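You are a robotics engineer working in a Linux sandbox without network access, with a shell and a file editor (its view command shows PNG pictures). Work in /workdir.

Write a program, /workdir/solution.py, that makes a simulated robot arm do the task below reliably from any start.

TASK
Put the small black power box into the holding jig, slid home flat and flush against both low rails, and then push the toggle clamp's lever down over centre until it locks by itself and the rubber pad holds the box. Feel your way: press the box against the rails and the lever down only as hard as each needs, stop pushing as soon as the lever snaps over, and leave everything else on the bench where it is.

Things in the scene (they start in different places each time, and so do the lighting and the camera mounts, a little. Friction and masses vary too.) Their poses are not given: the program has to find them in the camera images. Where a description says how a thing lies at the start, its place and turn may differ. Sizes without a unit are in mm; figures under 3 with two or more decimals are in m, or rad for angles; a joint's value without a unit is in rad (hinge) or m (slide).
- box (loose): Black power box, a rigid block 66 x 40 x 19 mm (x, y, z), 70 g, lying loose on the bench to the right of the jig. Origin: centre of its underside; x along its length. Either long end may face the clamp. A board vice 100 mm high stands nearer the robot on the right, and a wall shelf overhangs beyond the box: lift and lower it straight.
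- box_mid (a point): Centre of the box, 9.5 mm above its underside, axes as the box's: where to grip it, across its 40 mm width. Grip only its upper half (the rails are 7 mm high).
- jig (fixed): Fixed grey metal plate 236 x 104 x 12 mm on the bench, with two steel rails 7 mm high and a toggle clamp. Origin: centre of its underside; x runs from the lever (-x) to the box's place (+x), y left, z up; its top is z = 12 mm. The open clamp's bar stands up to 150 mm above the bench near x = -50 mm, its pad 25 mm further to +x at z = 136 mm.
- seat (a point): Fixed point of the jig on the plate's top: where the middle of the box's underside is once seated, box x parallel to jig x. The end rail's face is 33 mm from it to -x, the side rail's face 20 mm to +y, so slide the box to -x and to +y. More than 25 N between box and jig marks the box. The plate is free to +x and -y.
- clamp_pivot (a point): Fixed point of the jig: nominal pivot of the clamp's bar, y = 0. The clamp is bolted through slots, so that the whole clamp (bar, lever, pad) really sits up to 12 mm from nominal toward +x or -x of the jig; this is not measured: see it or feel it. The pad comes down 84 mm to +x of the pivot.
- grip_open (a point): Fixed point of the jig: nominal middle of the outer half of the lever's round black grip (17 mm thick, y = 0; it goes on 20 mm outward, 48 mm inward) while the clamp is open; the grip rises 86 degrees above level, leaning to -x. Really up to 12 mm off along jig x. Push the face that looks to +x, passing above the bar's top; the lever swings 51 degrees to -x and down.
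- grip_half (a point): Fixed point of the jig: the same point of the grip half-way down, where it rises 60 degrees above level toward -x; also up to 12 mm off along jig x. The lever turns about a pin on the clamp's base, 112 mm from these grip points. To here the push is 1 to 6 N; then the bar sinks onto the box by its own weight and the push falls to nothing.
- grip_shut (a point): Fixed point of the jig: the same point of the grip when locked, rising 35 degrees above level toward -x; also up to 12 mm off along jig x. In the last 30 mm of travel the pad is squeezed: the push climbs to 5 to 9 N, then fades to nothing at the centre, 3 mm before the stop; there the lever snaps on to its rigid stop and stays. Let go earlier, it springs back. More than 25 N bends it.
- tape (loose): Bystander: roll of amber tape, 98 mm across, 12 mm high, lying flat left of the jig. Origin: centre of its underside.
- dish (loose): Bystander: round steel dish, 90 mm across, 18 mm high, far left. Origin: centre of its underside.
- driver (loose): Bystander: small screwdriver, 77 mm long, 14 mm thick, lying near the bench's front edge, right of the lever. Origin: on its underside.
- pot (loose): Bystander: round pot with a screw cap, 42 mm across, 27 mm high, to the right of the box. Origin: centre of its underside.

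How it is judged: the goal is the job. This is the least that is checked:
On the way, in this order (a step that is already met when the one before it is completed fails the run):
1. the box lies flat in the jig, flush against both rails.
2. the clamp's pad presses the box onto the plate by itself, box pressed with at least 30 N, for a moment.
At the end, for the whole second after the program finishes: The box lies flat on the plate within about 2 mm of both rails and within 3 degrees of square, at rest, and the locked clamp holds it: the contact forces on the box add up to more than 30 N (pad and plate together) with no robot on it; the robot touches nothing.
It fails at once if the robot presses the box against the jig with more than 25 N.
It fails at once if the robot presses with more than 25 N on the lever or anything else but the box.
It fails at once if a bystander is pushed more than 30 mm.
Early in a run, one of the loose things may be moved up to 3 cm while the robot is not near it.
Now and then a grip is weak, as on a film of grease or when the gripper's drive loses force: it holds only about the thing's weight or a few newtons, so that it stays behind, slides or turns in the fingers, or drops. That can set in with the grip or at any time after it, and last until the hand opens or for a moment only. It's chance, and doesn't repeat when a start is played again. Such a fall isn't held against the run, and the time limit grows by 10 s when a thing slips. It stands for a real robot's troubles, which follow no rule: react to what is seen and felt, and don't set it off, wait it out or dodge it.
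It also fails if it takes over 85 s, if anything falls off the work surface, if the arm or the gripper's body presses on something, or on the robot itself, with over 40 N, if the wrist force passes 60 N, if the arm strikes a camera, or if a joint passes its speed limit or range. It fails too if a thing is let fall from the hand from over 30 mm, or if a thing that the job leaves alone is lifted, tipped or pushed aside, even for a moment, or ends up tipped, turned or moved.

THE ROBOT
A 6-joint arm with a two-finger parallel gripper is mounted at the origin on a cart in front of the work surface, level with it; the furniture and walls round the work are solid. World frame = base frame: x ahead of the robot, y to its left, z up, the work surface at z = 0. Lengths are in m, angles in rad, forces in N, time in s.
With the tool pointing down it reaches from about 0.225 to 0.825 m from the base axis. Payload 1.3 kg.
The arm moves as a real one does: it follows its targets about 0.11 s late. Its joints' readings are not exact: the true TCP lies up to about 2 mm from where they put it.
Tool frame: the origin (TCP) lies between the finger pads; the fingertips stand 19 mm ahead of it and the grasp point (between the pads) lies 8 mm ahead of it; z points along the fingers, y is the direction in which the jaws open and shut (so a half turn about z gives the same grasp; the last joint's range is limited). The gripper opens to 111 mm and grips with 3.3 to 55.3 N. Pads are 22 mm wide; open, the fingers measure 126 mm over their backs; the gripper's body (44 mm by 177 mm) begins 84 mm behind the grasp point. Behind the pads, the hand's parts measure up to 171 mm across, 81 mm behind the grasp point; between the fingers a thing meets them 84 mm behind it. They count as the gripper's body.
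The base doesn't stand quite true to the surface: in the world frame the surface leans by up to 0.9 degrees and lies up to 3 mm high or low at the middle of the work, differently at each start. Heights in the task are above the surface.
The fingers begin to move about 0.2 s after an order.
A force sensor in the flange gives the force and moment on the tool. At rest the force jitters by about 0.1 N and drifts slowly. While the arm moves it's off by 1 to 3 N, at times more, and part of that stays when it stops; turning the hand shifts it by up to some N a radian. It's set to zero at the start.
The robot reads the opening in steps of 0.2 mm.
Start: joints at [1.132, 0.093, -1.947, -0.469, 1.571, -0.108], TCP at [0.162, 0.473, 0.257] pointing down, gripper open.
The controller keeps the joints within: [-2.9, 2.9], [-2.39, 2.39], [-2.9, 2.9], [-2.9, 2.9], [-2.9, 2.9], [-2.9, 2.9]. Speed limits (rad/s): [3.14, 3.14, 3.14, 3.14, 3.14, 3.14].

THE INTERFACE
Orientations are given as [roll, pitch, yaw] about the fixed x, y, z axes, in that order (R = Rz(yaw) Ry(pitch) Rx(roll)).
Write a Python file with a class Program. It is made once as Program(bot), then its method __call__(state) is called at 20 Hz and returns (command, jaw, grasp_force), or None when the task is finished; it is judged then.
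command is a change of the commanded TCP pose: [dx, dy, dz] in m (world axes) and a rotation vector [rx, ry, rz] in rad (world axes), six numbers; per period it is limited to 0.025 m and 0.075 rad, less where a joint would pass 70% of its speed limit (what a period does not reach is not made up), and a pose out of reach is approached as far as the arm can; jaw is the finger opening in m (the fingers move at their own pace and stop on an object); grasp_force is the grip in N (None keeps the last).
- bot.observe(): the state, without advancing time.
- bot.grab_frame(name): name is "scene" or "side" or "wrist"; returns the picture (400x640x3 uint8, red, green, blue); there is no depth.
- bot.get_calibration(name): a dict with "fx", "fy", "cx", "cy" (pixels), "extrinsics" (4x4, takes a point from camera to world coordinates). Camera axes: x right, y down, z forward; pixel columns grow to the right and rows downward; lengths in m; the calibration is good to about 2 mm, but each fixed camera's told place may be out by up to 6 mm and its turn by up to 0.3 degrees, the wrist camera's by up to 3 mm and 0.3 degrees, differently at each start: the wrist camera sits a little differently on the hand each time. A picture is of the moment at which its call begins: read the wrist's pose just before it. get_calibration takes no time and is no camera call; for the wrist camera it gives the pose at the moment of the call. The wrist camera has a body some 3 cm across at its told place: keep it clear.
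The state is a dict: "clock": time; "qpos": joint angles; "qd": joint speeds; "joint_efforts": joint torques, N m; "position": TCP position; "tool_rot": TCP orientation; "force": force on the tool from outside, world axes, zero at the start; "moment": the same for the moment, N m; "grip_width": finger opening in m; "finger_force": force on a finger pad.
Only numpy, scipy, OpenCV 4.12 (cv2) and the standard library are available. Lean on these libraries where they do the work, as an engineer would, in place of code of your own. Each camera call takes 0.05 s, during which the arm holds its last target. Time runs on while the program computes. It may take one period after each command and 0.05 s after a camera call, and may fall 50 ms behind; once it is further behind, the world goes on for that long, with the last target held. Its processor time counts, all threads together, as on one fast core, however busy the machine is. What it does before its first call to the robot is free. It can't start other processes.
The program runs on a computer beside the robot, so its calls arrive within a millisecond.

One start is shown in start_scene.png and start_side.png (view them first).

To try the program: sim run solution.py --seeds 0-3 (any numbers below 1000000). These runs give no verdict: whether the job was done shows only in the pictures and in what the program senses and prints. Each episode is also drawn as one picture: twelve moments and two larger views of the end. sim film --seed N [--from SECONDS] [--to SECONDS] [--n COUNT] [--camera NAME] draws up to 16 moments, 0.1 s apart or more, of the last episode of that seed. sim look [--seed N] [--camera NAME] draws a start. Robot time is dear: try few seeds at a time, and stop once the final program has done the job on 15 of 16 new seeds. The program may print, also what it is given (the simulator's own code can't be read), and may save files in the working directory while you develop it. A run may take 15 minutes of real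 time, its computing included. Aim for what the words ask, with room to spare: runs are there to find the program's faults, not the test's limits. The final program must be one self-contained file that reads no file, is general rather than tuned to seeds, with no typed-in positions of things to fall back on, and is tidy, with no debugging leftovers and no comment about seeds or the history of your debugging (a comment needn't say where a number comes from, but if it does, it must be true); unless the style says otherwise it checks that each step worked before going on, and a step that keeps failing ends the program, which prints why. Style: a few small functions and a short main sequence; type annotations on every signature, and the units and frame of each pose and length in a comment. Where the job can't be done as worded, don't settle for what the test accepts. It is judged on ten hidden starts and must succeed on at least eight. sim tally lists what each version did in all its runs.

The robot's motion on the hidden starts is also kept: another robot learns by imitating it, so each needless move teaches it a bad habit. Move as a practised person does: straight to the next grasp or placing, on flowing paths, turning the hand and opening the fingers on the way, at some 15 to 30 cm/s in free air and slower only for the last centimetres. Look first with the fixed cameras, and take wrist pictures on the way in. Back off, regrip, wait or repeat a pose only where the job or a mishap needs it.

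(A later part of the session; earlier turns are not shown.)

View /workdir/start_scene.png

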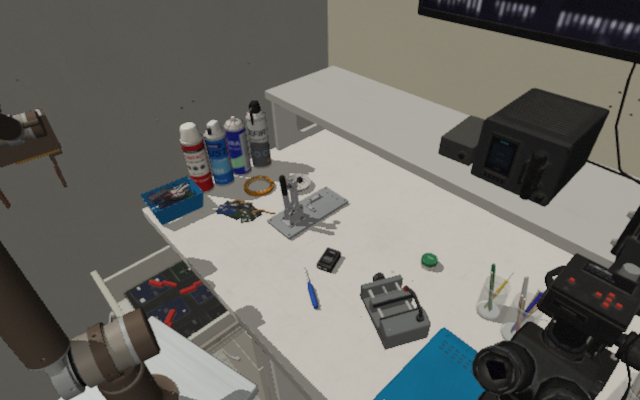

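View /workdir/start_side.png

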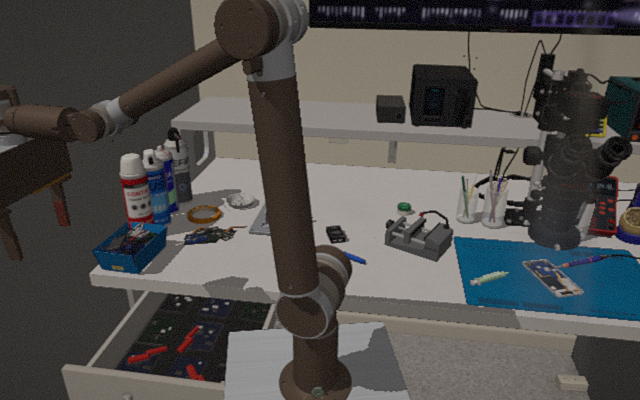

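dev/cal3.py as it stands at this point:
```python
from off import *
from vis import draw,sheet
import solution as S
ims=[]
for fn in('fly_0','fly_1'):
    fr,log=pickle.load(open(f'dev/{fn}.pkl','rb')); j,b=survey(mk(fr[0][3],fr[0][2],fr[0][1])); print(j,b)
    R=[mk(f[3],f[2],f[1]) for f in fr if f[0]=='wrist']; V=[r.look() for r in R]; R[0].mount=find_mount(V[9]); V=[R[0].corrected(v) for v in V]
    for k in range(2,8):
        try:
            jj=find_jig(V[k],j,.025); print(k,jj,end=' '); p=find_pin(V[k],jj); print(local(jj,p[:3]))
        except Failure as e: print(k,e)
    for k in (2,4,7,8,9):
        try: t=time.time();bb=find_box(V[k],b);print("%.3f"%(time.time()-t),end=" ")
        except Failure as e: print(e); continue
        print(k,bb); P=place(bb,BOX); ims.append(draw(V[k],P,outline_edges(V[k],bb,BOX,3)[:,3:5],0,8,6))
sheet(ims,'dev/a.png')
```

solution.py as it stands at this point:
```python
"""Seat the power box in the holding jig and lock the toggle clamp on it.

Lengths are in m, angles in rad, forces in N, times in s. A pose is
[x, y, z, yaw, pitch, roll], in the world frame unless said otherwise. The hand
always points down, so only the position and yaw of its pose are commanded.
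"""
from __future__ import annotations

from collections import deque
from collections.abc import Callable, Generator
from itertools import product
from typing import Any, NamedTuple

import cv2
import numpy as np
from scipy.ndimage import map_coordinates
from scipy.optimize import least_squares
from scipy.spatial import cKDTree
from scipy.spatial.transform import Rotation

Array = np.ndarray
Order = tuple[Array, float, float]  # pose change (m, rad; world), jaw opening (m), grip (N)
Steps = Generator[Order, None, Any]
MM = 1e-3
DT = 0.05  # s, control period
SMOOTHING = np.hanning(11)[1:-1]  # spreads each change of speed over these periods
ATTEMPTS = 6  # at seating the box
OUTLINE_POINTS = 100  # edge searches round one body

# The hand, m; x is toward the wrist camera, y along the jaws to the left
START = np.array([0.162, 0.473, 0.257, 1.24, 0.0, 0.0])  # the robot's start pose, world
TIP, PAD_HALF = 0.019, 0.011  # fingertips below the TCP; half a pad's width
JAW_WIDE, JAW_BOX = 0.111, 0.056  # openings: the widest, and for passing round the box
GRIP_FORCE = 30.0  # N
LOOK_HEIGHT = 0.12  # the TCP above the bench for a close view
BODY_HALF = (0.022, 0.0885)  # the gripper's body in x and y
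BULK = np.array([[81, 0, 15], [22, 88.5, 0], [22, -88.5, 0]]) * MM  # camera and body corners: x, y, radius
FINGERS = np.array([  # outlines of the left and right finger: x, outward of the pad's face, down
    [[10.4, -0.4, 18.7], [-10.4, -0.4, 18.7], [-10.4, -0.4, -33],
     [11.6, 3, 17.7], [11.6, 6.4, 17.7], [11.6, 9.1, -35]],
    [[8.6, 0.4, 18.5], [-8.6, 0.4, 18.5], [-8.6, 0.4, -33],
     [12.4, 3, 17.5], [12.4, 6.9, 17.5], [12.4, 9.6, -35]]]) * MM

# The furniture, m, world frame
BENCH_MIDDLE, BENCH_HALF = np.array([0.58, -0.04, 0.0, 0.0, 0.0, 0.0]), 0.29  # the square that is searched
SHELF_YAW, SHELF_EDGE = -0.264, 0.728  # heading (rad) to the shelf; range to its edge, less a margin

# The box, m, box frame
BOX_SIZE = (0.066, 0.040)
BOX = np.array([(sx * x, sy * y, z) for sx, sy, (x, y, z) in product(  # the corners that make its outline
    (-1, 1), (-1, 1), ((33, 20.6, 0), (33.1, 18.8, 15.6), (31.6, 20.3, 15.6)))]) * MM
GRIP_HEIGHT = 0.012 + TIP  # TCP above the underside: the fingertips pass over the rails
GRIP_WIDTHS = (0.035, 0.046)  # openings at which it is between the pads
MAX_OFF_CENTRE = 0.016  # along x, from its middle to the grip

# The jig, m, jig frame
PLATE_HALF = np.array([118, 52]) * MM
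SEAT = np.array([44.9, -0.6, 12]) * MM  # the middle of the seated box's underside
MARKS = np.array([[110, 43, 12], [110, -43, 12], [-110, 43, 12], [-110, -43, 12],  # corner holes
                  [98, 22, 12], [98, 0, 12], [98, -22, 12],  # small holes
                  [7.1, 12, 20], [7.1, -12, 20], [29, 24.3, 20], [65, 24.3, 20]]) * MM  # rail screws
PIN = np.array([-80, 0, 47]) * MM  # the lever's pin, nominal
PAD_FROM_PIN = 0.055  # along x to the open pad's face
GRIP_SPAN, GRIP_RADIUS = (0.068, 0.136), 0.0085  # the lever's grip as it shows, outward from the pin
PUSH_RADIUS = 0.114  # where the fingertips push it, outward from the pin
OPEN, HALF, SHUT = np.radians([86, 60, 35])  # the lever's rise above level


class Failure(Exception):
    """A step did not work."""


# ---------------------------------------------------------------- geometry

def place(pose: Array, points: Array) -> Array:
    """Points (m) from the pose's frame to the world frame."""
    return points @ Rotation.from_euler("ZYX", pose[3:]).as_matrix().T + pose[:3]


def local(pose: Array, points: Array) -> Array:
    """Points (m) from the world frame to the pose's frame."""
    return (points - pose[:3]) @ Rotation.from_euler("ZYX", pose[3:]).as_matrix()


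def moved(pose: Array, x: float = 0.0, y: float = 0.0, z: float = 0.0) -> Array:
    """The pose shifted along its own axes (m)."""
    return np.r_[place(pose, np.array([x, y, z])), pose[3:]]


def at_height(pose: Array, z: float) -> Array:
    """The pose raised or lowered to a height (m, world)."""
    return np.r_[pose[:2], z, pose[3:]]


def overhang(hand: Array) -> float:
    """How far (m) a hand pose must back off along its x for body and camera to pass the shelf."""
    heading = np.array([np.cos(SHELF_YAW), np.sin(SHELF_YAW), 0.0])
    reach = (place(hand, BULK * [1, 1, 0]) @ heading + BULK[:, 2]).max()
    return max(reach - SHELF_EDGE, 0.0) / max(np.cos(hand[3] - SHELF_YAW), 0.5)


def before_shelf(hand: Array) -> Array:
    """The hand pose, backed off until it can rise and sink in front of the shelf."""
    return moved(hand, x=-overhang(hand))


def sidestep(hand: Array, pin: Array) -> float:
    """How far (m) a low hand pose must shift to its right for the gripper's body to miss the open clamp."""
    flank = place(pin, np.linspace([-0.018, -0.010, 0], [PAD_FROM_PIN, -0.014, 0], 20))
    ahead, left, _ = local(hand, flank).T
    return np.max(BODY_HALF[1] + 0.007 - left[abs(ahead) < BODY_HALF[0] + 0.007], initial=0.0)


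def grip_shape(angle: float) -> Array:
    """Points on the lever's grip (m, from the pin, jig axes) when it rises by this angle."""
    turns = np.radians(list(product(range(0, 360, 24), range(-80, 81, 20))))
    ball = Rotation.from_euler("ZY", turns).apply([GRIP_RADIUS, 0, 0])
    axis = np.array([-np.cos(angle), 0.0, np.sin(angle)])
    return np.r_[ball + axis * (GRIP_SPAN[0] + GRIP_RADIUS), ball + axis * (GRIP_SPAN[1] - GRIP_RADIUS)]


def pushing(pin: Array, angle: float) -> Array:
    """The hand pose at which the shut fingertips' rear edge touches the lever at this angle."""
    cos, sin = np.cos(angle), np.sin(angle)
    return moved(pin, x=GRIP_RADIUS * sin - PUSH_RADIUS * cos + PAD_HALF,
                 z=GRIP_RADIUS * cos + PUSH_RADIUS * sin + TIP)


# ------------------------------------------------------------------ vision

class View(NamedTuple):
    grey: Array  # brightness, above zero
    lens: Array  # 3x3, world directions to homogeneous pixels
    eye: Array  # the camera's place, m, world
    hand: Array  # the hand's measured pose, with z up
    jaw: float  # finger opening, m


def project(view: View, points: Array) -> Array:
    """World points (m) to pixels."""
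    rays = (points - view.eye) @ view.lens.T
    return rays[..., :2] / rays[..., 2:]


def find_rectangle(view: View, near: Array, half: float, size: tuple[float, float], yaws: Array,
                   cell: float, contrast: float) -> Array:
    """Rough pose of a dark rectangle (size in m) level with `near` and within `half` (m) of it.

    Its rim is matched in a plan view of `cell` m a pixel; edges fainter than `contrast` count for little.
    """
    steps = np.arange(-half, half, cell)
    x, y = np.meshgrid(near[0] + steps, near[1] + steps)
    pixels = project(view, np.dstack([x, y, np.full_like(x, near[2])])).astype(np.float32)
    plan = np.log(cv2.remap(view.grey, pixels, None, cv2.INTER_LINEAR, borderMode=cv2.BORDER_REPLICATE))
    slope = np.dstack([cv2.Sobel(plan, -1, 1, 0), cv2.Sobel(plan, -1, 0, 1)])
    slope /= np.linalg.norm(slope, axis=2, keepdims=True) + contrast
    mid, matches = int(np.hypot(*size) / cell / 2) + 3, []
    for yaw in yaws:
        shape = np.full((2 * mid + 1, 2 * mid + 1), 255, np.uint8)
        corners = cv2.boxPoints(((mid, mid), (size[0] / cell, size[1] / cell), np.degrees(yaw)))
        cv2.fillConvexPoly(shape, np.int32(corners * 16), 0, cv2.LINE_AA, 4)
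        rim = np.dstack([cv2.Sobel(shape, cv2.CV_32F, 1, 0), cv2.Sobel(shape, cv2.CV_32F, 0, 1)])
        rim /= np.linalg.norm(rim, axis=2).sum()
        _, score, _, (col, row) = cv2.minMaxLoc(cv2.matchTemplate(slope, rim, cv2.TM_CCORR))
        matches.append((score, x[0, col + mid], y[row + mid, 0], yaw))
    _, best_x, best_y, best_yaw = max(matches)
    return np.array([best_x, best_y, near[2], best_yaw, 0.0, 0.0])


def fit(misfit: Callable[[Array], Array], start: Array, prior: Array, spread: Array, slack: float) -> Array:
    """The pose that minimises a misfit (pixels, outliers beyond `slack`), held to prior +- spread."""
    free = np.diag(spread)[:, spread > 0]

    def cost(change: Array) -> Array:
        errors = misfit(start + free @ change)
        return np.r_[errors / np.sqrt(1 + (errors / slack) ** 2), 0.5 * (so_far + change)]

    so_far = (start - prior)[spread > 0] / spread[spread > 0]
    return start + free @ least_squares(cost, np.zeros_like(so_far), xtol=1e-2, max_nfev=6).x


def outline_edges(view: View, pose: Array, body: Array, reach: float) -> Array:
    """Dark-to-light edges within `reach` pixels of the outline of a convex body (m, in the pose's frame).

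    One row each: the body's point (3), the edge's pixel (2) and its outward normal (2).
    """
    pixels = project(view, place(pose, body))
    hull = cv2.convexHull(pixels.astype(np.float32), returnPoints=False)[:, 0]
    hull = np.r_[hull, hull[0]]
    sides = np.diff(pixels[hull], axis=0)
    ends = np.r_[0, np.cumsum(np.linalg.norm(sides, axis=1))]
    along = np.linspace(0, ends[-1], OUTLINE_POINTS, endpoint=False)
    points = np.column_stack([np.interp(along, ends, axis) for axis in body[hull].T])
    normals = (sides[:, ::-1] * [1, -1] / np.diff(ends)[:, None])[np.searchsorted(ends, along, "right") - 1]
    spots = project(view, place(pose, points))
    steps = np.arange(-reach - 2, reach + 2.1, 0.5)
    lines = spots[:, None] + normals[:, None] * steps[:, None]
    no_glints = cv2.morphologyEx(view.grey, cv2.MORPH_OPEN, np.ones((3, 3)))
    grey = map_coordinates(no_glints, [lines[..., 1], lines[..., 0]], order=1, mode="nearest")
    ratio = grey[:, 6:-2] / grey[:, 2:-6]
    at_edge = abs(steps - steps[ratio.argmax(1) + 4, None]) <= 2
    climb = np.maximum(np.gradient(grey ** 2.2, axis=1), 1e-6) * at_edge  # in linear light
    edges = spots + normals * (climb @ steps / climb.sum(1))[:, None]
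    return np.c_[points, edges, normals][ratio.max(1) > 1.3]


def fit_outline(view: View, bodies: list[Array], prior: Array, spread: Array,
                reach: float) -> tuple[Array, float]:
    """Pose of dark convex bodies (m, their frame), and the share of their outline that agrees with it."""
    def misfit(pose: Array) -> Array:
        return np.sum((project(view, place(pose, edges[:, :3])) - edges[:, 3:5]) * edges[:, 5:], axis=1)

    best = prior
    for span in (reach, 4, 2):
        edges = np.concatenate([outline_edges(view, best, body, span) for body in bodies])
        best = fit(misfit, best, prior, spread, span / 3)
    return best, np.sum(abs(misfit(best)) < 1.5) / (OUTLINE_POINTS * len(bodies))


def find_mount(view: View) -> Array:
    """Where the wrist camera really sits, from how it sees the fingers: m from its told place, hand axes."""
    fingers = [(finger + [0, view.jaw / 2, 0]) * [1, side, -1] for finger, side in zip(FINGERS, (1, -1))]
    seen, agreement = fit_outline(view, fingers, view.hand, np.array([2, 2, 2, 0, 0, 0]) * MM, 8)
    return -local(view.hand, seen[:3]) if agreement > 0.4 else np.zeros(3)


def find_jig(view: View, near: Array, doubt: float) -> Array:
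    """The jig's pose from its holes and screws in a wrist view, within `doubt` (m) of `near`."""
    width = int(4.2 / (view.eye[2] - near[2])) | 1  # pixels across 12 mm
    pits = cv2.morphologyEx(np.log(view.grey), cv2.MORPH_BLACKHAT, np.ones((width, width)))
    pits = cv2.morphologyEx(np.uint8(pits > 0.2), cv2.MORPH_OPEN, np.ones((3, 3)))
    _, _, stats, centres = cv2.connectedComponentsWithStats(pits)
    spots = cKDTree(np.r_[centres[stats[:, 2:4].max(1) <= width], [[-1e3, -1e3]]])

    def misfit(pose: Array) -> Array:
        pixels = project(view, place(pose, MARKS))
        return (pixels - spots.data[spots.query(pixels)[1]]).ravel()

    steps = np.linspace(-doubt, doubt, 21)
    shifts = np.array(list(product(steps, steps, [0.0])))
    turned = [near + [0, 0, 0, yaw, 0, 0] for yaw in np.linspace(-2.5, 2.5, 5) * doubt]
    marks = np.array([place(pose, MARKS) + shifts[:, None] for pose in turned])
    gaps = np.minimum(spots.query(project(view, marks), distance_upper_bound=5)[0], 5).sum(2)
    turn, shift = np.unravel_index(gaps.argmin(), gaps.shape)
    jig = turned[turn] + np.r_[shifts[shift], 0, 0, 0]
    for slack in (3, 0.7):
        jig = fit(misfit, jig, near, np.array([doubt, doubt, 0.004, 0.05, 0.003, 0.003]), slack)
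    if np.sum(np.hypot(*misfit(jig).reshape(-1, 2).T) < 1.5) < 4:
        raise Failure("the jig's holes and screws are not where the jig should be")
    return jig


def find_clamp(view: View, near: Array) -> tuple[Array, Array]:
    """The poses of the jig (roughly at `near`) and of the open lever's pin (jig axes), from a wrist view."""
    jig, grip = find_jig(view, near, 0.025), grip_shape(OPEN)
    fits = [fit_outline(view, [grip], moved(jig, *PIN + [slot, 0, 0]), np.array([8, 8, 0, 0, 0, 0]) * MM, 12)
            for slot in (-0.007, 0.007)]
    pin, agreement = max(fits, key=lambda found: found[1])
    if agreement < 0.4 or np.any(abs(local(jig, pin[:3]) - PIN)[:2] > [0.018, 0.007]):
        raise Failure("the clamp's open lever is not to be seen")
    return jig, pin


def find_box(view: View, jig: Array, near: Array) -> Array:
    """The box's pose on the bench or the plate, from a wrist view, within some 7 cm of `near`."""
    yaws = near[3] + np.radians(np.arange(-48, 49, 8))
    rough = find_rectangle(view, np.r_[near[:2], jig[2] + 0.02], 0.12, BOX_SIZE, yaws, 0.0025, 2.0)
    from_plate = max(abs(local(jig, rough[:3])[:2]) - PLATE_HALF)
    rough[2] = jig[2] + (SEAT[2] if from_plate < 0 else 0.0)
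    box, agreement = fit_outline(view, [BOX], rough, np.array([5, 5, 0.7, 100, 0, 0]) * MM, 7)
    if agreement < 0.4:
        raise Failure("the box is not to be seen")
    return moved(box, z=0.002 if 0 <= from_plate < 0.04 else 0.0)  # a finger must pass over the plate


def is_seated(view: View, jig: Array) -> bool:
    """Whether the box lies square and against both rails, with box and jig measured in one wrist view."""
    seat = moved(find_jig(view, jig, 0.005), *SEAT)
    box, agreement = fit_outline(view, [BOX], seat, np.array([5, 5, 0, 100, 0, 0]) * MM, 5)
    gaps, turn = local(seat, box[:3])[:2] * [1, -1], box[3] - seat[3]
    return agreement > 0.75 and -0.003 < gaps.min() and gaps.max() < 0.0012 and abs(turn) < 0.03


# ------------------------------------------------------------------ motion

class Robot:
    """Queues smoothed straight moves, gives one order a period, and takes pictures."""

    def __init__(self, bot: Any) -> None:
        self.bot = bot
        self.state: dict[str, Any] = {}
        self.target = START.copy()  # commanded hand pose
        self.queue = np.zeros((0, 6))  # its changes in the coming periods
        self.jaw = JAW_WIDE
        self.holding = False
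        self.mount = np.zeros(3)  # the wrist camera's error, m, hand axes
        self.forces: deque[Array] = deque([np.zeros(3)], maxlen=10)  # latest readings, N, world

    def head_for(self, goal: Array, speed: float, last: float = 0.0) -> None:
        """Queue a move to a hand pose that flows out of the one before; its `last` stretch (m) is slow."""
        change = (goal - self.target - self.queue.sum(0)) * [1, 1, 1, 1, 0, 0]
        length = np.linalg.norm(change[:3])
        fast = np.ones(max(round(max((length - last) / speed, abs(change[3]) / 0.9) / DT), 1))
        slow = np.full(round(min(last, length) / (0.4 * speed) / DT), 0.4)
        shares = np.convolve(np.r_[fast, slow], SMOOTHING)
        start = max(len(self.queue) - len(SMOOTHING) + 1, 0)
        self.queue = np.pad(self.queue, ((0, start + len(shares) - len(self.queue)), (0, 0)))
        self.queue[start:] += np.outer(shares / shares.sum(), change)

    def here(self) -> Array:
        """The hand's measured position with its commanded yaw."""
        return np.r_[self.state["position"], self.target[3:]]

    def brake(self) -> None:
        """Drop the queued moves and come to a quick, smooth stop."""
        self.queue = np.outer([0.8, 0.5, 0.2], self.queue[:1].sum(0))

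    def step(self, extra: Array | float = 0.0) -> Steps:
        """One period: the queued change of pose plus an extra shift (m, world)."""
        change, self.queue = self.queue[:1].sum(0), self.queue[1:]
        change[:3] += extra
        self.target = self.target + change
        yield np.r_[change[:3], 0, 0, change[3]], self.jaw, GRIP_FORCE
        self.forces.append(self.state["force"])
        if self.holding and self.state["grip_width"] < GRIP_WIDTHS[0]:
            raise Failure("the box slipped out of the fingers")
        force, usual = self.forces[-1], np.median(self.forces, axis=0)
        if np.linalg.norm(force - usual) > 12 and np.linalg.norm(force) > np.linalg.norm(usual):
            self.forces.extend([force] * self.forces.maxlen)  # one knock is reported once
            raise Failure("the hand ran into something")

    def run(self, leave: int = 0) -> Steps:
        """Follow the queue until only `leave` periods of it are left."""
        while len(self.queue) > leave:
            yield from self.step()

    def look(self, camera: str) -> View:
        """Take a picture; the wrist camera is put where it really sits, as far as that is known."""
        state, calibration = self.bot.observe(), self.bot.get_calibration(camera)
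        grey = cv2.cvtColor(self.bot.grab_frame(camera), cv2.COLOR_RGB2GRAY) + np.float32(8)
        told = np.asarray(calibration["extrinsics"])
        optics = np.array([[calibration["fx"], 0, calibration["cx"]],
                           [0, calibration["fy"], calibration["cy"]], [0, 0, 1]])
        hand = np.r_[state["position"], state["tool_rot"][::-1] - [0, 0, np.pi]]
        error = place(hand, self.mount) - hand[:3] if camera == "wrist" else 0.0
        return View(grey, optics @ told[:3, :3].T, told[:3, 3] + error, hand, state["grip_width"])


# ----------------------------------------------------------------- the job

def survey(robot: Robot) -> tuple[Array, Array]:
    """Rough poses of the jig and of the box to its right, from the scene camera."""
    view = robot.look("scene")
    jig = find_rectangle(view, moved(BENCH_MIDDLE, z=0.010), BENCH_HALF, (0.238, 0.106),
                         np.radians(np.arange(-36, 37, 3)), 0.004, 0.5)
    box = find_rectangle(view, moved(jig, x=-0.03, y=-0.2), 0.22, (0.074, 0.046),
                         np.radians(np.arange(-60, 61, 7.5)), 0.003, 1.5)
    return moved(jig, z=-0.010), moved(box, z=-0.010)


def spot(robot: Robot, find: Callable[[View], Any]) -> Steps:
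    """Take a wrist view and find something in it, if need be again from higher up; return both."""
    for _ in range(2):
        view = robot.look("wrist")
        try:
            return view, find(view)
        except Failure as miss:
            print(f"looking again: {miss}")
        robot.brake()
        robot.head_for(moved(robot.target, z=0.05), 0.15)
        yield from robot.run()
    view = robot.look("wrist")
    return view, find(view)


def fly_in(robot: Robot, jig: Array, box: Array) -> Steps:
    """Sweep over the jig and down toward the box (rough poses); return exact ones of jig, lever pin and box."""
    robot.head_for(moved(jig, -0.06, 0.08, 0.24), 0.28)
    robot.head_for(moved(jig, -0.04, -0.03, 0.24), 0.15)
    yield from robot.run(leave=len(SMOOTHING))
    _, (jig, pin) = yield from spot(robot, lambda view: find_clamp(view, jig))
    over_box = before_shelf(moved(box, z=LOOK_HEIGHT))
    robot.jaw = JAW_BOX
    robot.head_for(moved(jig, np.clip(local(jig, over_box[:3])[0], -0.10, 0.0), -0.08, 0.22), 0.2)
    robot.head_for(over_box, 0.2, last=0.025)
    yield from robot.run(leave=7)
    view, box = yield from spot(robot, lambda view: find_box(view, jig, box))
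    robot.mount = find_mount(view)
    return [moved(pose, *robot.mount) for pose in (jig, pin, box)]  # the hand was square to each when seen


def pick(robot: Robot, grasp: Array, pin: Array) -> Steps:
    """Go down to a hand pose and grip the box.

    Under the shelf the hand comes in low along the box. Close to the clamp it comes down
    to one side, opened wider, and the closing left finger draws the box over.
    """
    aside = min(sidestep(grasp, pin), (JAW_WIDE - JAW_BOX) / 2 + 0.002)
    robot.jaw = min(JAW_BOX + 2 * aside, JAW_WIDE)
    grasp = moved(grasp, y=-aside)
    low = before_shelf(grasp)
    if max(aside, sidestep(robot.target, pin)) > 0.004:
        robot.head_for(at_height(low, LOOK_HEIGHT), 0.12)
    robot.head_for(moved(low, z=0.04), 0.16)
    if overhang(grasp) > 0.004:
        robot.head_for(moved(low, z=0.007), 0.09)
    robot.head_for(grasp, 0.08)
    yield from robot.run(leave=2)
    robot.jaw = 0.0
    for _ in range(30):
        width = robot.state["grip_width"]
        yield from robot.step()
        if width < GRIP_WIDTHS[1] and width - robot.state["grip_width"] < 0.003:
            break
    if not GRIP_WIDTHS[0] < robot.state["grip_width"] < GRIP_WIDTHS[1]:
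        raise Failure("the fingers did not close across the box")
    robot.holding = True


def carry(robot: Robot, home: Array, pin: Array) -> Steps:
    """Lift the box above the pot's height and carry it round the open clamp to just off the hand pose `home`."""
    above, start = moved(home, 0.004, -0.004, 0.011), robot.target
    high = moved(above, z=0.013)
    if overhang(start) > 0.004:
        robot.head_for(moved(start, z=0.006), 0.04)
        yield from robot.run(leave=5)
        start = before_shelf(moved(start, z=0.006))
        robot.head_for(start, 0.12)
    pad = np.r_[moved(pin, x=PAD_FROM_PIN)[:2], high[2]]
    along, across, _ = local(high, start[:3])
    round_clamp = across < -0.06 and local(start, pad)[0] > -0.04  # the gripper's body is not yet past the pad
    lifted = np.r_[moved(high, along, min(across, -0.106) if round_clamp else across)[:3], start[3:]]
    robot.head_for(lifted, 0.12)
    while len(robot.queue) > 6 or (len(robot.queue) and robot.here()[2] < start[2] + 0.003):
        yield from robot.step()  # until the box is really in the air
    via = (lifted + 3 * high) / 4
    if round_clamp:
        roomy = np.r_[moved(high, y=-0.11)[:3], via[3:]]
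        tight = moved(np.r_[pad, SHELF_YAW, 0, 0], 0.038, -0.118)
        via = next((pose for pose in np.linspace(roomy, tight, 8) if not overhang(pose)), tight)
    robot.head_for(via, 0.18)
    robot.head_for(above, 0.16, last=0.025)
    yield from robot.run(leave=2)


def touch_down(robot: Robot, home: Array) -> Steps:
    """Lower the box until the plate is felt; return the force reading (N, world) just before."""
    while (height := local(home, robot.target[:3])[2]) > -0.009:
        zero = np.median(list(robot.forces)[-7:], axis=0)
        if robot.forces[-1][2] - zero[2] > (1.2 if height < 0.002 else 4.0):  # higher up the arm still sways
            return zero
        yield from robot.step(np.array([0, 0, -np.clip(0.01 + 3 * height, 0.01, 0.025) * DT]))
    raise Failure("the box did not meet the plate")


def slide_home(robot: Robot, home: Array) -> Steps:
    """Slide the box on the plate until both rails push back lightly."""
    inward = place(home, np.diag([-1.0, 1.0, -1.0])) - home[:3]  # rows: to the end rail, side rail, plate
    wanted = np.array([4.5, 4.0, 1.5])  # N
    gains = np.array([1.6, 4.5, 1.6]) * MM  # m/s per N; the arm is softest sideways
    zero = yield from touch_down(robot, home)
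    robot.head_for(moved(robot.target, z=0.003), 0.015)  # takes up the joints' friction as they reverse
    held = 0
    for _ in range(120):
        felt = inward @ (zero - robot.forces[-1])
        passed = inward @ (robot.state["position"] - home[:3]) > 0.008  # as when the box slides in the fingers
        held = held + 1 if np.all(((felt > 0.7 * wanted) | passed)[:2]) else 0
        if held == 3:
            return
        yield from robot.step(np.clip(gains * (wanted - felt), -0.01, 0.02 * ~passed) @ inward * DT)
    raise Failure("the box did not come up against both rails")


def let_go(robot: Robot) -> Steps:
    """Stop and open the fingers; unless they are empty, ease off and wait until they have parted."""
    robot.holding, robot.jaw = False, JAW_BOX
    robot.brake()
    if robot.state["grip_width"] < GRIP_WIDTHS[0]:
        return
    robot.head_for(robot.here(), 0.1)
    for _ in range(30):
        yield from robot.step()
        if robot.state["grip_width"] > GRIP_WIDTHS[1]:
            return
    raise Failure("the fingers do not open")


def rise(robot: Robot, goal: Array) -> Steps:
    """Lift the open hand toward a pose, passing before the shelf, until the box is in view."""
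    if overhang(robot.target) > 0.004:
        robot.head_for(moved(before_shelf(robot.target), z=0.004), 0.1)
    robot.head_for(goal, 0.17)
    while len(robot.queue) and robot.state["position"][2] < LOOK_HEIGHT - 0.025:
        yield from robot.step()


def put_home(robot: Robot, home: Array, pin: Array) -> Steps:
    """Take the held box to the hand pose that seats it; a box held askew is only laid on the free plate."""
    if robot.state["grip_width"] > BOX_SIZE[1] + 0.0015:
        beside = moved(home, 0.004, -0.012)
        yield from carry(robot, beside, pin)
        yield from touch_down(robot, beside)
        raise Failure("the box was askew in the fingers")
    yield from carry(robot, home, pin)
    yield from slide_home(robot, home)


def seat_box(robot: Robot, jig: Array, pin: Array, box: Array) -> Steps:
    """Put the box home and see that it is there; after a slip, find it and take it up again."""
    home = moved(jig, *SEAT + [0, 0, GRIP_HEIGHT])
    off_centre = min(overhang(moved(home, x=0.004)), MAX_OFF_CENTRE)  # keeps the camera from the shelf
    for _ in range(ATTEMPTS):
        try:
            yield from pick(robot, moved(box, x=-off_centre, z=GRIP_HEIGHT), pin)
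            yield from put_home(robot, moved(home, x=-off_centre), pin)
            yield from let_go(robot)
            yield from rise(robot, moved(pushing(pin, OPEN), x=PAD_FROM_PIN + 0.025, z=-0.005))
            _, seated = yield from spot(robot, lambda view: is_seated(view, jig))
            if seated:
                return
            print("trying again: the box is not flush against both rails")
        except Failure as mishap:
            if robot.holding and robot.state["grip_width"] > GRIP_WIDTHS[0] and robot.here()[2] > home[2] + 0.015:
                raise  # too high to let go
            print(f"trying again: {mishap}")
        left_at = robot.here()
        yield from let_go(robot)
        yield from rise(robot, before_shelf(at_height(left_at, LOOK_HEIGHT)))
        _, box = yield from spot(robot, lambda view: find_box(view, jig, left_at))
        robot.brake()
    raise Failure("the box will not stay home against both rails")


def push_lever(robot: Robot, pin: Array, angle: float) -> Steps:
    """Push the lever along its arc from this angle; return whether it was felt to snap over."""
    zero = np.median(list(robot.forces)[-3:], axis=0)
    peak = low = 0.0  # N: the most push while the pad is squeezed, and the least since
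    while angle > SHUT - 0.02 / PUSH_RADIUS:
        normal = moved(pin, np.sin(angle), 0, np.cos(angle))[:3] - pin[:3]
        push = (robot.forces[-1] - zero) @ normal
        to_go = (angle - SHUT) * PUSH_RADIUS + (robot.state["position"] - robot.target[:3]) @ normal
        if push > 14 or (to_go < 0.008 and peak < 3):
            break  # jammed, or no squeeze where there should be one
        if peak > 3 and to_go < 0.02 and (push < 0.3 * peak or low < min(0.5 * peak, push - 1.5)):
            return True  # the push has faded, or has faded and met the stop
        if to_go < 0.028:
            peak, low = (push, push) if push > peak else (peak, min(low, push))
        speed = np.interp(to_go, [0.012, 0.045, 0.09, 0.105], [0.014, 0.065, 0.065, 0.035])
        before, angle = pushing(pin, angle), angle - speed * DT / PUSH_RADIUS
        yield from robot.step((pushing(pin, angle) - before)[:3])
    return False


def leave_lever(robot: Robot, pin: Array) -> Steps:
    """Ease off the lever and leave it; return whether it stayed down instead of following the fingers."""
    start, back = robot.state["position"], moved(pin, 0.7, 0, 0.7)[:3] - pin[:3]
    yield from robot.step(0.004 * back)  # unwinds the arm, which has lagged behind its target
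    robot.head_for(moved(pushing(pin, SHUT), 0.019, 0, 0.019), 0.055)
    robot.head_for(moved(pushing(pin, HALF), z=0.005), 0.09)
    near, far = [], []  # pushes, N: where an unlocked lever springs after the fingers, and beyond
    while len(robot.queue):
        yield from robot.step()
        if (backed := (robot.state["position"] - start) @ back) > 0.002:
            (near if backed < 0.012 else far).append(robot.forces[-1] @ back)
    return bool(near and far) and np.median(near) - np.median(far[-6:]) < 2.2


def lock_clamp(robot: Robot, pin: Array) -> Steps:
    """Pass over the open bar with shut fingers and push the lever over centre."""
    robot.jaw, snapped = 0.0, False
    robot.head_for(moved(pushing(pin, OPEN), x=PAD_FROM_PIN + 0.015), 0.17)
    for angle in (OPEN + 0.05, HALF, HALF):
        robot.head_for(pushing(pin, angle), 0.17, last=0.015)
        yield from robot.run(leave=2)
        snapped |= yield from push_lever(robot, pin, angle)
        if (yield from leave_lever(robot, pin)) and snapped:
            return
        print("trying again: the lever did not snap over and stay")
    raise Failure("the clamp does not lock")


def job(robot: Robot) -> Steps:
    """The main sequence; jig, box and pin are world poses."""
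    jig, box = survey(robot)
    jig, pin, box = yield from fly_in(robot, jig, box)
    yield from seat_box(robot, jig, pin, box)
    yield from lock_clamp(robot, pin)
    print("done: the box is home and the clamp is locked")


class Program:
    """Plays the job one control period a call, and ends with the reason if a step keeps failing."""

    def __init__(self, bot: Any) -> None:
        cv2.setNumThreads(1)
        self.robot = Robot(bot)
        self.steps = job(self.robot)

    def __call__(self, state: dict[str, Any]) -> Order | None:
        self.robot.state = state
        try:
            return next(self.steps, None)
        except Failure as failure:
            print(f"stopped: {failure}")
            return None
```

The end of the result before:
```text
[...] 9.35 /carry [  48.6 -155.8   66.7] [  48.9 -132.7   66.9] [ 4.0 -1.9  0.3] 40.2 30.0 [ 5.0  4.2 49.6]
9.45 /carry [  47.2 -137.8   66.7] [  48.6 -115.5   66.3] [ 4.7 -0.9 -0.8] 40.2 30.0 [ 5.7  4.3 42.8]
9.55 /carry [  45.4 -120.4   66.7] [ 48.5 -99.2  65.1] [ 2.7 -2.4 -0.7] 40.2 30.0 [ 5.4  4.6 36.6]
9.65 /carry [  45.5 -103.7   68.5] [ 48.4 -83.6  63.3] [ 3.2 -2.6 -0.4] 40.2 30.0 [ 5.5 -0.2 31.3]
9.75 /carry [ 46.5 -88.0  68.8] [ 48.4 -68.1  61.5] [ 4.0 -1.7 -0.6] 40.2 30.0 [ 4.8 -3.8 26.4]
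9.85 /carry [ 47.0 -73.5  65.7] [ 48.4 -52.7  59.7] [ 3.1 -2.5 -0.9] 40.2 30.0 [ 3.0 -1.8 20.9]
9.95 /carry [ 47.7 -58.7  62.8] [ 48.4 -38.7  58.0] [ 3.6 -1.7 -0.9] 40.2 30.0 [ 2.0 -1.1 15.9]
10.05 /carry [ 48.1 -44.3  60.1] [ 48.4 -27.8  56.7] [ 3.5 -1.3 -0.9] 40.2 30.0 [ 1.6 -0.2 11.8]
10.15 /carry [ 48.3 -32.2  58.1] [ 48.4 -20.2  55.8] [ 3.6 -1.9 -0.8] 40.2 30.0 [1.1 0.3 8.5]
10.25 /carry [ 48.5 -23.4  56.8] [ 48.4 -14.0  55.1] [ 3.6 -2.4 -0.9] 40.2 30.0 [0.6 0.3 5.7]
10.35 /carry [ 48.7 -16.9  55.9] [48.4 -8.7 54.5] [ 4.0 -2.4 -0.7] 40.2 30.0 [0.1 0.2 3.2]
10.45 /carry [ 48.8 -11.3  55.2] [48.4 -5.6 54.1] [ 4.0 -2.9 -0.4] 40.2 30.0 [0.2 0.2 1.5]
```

```bash
cd /workdir && sim film --seed 277 --from 4.7 --to 6.8 --n 6 --camera wrist; cat > dev/g.py <<'E'
import cv2,glob,numpy as np
o=[]
for f in sorted(glob.glob('dev/looks/*.png')):
    im=cv2.imread(f); 
    if im.shape[0]!=400: im=cv2.resize(im,(640,400),interpolation=cv2.INTER_AREA)
    p=im[190:290,370:480].astype(float); b,g,r=p.transpose(2,0,1)
    q=cv2.GaussianBlur((g+8)/(np.maximum(r,b)+8),(0,0),2); k=q.argmax()
    o.append((q.max(),np.percentile(q,90),f[-7:-4],p.reshape(-1,3)[k]))
o.sort(key=lambda a:a[0]); print(o[:5],o[-2:],max(a[1] for a in o))
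E
python3 dev/g.py
```

```text
picture: /workdir/pics/part_1_277.png
[(np.float64(1.0085254769012872), np.float64(0.9965550759741738), '255', array([160., 162., 161.])), (np.float64(1.224193005248774), np.float64(0.981061083354632), '207', array([110., 137., 107.])), (np.float64(1.2491679405866654), np.float64(1.0057474650340879), '265', array([ 98., 125.,  84.])), (np.float64(1.2634831668640774), np.float64(0.9572330174584719), '263', array([102., 135., 108.])), (np.float64(1.2705152819249692), np.float64(0.9767144613271265), '251', array([100., 131.,  91.]))] [(np.float64(1.5161888401576717), np.float64(0.9717783279823211), '210', array([53., 86., 31.])), (np.float64(1.528078274916052), np.float64(0.9735287764808171), '226', array([ 64., 106.,  38.]))] 1.0226342343651058
```

View /workdir/pics/part_1_277.png

View /workdir/dev/looks/255.png

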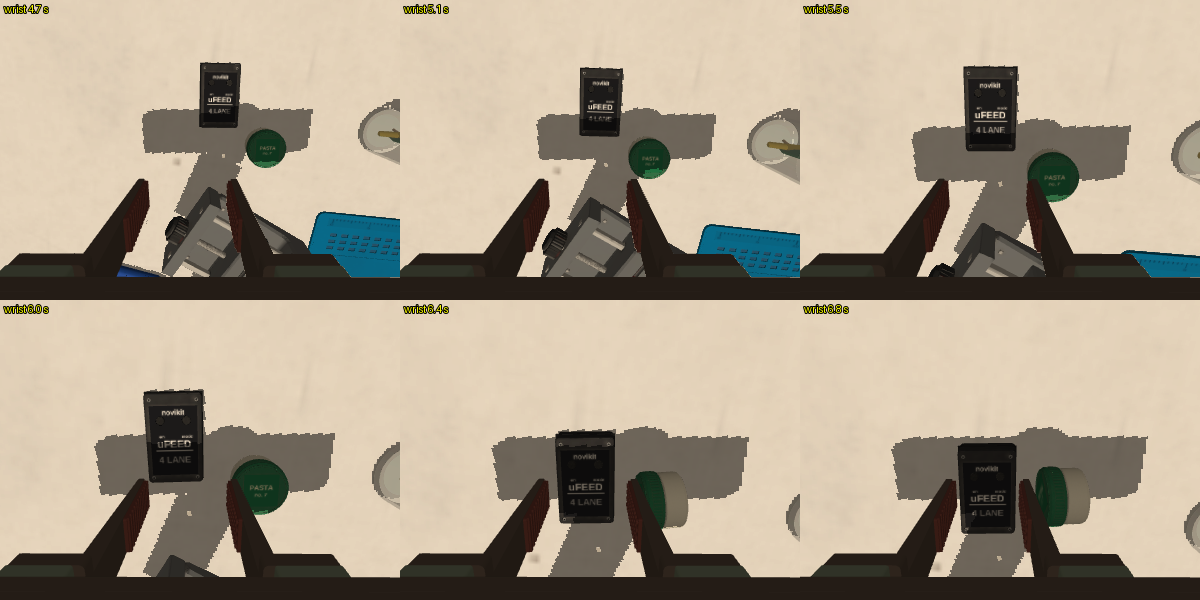

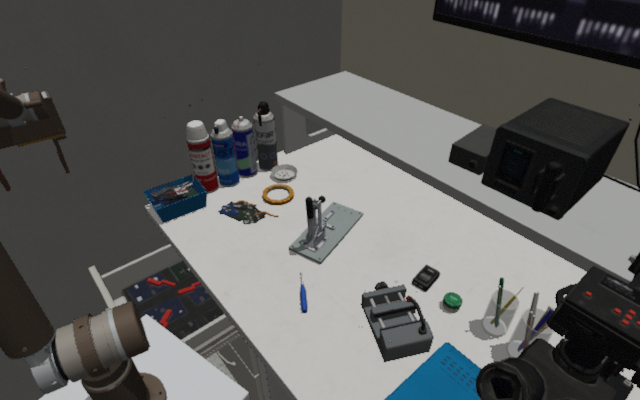

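```bash
cd /workdir && cat > dev/p.py <<'E'
exec(open('dev/ed.py').read())
rep('''    grey: Array  # brightness, above zero
''','''    grey: Array  # brightness, above zero
    green: Array  # one where the colour is that of the pot's cap, else zero
''')
rep('''        grey = cv2.cvtColor(self.bot.grab_frame(camera), cv2.COLOR_RGB2GRAY) + np.float32(8)
''','''        rgb = self.bot.grab_frame(camera) + np.float32(8)
        grey = cv2.cvtColor(rgb, cv2.COLOR_RGB2GRAY)
        green = np.uint8(rgb[..., 1] > 1.15 * np.maximum(rgb[..., 0], rgb[..., 2]))
''')
rep('return View(grey, optics','return View(grey, green, optics')
rep('''def is_seated(''','''def way_out(view: View, hand: Array) -> Array:
    """A low hand pose backed off to before the shelf, veering away from the pot if that is seen behind it."""
    x, y = np.mgrid[-overhang(hand) - 0.04:-0.01:0.003, -0.048:0.049:0.003]
    cols, rows = project(view, place(hand, np.dstack([x, y, np.full_like(x, -0.004)]))).transpose(2, 0, 1)
    pot = cv2.morphologyEx(map_coordinates(view.green, [rows, cols], order=0), cv2.MORPH_OPEN, np.ones((2, 2)))
    return before_shelf(moved(hand, y=-0.7 * np.sign(np.sum(pot * y)) * overhang(hand)))


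def is_seated(''')
rep('''return exact ones of jig, lever pin and box."""''','''XX"""''')
rep('''    """Sweep over the jig and down toward the box (rough poses); XX"""''','''    """Sweep over the jig and down toward the box (rough poses).

    Return the exact poses of jig, lever pin and box, and the view of the box.
    """''')
rep('''    return [moved(pose, *robot.mount) for pose in (jig, pin, box)]  # the hand was square to each when seen''',
'''    jig, pin, box = (moved(pose, *robot.mount) for pose in (jig, pin, box))  # the hand was square to each
    return jig, pin, box, view''')
rep('def pick(robot: Robot, grasp: Array, pin: Array)','def pick(robot: Robot, grasp: Array, pin: Array, view: View)')
rep('Under the shelf the hand comes in low along the box.','Under the shelf the hand comes in just above the box.')
rep('    low = before_shelf(grasp)\n','    low = way_out(view, grasp)\n')
rep('''        robot.head_for(moved(low, z=0.007), 0.09)
    robot.head_for(grasp, 0.08)''','''        robot.head_for(moved(low, z=0.013), 0.11)
        robot.head_for(moved(grasp, z=0.012), 0.11)
    robot.head_for(grasp, 0.07)''')
rep('def carry(robot: Robot, home: Array, pin: Array)','def carry(robot: Robot, home: Array, pin: Array, view: View)')
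rep('start = before_shelf(moved(start, z=0.006))','start = moved(way_out(view, start), z=0.006)')
rep('def put_home(robot: Robot, home: Array, pin: Array)','def put_home(robot: Robot, home: Array, pin: Array, view: View)')
rep('carry(robot, beside, pin)','carry(robot, beside, pin, view)')
rep('carry(robot, home, pin)','carry(robot, home, pin, view)')
rep('def seat_box(robot: Robot, jig: Array, pin: Array, box: Array)','def seat_box(robot: Robot, jig: Array, pin: Array, box: Array, view: View)')
rep('z=GRIP_HEIGHT), pin)','z=GRIP_HEIGHT), pin, view)')
rep('x=-off_centre), pin)','x=-off_centre), pin, view)')
rep('_, seated = yield from spot(robot, lambda view: is_seated(view, jig))','_, seated = yield from spot(robot, lambda seen: is_seated(seen, jig))')
rep('_, box = yield from spot(robot, lambda view: find_box(view, jig, left_at))','view, box = yield from spot(robot, lambda seen: find_box(seen, jig, left_at))')
rep('''    jig, pin, box = yield from fly_in(robot, jig, box)
    yield from seat_box(robot, jig, pin, box)''','''    jig, pin, box, view = yield from fly_in(robot, jig, box)
    yield from seat_box(robot, jig, pin, box, view)''')
open('solution.py','w').write(s)
E
python3 dev/p.py && python3 -c "import solution" && cat >> dev/hook.py <<'E'
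_wo=way_out
def way_out(v,h):
    r=_wo(v,h); print('   way_out',local(h,r[:3])); return r
E
cat > dev/bump.py <<'E'
import sys,pickle,numpy as np
for i in sys.argv[1:]:
    R=pickle.load(open(f'dev/run_{i}.pkl','rb')); F=np.array([st['force'] for _,st,_ in R['log']]); o={}
    for k,(ph,st,t) in enumerate(R['log']):
        d=np.linalg.norm(F[k]-np.median(F[max(0,k-14):k+1],axis=0)); p=ph.split('/')[-1]
        if d>o.get(p,(0,))[0]: o[p]=(round(float(d),1),round(st['clock'],2))
    print(i,o)
E
cat solution.py dev/hook.py > dev/t.py && for s in 277 256 215; do sim run dev/t.py --seeds $s; done | tee dev/out.txt; python3 dev/bump.py $(awk '/saved/{print $2}' dev/out.txt)
```

```text
seed 277: ran (18.95 s)
  peaks (forces smoothed over 0.04 s; joint_speed as a share of its limit): {'wrist_N': 7.47, 'joint_speed': 0.19}
  printed:
       survey (array([ 0.606 ,  0.018 ,  0.    , -0.2618]), array([ 0.6143, -0.3154,  0.    , -0.1309])) 215 ms
    0.00 fly_in [0.1589 0.4695 0.2528]
       find_clamp (array([ 0.6115,  0.0298,  0.0011, -0.2784,  0.0008,  0.0003]), array([ 0.5361,  0.0496,  0.0482, -0.2784,  0.0008,  0.0003])) 120 ms
       find_box [ 0.6276 -0.3208 -0.0003 -0.1638  0.      0.    ] 95 ms
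       find_mount [ 0.001  -0.0021 -0.0009] 52 ms
       way_out [-0.0541  0.0408  0.    ]
    4.75 seat_box/pick [ 0.5718 -0.291   0.128 ]
    6.90 seat_box/put_home/carry [ 0.6281 -0.3228  0.0301]
       way_out [-0.0541  0.0408  0.    ]
    10.30 seat_box/put_home/slide_home/touch_down [0.6568 0.0072 0.0552]
    10.80 seat_box/put_home/slide_home [0.6592 0.0092 0.0469]
    11.90 seat_box/let_go [0.6567 0.0158 0.0478]
    12.20 seat_box/rise [0.655  0.0206 0.046 ]
    12.80 lock_clamp [0.6451 0.0221 0.0969]
    13.90 lock_clamp/push_lever [0.556  0.0406 0.1814]
    16.45 lock_clamp/leave_lever [0.4627 0.0671 0.1423]
    done: the box is home and the clamp is locked
    17.65  [0.4993 0.0578 0.174 ]
    saved 480172
seed 277 drawn, picture: /workdir/pics/film_63_277.png
1 run
seed 256: ran (19.15 s)
  peaks (forces smoothed over 0.04 s; joint_speed as a share of its limit): {'wrist_N': 7.08, 'joint_speed': 0.19}
  printed:
       survey (array([0.606, 0.03 , 0.   , 0.   ]), array([ 0.62  , -0.297 ,  0.    , -0.1309])) 205 ms
    0.00 fly_in [0.1608 0.4688 0.2528]
       find_clamp (array([ 0.604 ,  0.0291, -0.0003, -0.0194, -0.0004,  0.0003]), array([ 0.5136,  0.0295,  0.0467, -0.0194, -0.0004,  0.0003])) 136 ms
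       find_box [ 0.6455 -0.3084 -0.0008 -0.161   0.      0.    ] 67 ms
       find_mount [ 0.0011  0.0005 -0.0001] 38 ms
       way_out [-0.0674  0.0508  0.    ]
    4.60 seat_box/pick [ 0.5764 -0.2727  0.1283]
    6.90 seat_box/put_home/carry [ 0.6469 -0.3079  0.0304]
       way_out [-0.0674  0.0508  0.    ]
    10.40 seat_box/put_home/slide_home/touch_down [0.6537 0.0215 0.0545]
    10.90 seat_box/put_home/slide_home [0.656  0.0235 0.0467]
    11.90 seat_box/let_go [0.6496 0.0292 0.0478]
    12.20 seat_box/rise [0.6486 0.0334 0.0471]
    12.80 lock_clamp [0.6336 0.0332 0.0969]
    13.90 lock_clamp/push_lever [0.5346 0.0316 0.1807]
    16.65 lock_clamp/leave_lever [0.4364 0.031  0.1399]
    done: the box is home and the clamp is locked
    17.85  [0.4759 0.03   0.1736]
    saved 2ae4b8
seed 256 drawn, picture: /workdir/pics/film_64_256.png
1 run
seed 215: ran (17.4 s)
  peaks (forces smoothed over 0.04 s; joint_speed as a share of its limit): {'wrist_N': 8.84, 'joint_speed': 0.21}
  printed:
       survey (array([ 0.63  , -0.018 ,  0.    , -0.1047]), array([ 0.6023, -0.2898,  0.    ,  0.1309])) 205 ms
    0.00 fly_in [0.1584 0.4721 0.2558]
       find_clamp (array([ 0.6205, -0.0123, -0.0007, -0.0693,  0.0007, -0.0002]), array([ 0.5399, -0.0065,  0.0463, -0.0693,  0.0007, -0.0002])) 107 ms
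       find_box [ 0.5747 -0.3013  0.0018  0.1939  0.      0.    ] 52 ms
       find_mount [ 0.0005 -0.0008 -0.0007] 28 ms
       way_out [0. 0. 0.]
    4.55 seat_box/pick [ 0.5814 -0.2755  0.1292]
    6.20 seat_box/put_home/carry [ 0.5601 -0.3055  0.0329]
    8.90 seat_box/put_home/slide_home/touch_down [ 0.6532 -0.0224  0.0533]
    9.70 seat_box/put_home/slide_home [ 0.6559 -0.0205  0.0421]
    10.55 seat_box/let_go [ 0.6514 -0.0156  0.0425]
    10.85 seat_box/rise [ 0.6495 -0.0112  0.0408]
    11.50 lock_clamp [ 0.6417 -0.0159  0.0998]
    12.55 lock_clamp/push_lever [ 0.5615 -0.0096  0.1808]
    14.95 lock_clamp/leave_lever [ 0.4641 -0.0019  0.1407]
    done: the box is home and the clamp is locked
    16.10  [ 0.5018 -0.0053  0.1727]
    saved 3afc10
seed 215 drawn, picture: /workdir/pics/film_65_215.png
1 run
480172 {'fly_in': (2.3, 3.1), 'pick': (4.4, 5.55), 'carry': (4.2, 8.5), 'touch_down': (1.0, 10.45), 'slide_home': (7.3, 11.75), 'let_go': (7.2, 11.9), 'rise': (6.4, 12.45), 'lock_clamp': (2.0, 13.4), 'push_lever': (4.3, 15.8), 'leave_lever': (6.9, 16.5), '': (0.0, 17.65)}
2ae4b8 {'fly_in': (2.2, 1.8), 'pick': (2.0, 5.65), 'carry': (3.3, 8.65), 'touch_down': (0.6, 10.55), 'slide_home': (8.5, 11.85), 'let_go': (8.6, 11.9), 'rise': (4.9, 12.25), 'lock_clamp': (1.9, 12.9), 'push_lever': (4.1, 15.8), 'leave_lever': (6.5, 16.7), '': (0.3, 17.85)}
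3afc10 {'fly_in': (2.6, 2.0), 'pick': (1.4, 4.95), 'carry': (2.5, 8.7), 'touch_down': (1.3, 9.65), 'slide_home': (10.1, 10.5), 'let_go': (10.4, 10.55), 'rise': (3.0, 10.9), 'lock_clamp': (1.9, 11.7), 'push_lever': (4.2, 14.4), 'leave_lever': (7.8, 15.0), '': (0.6, 16.1)}
```

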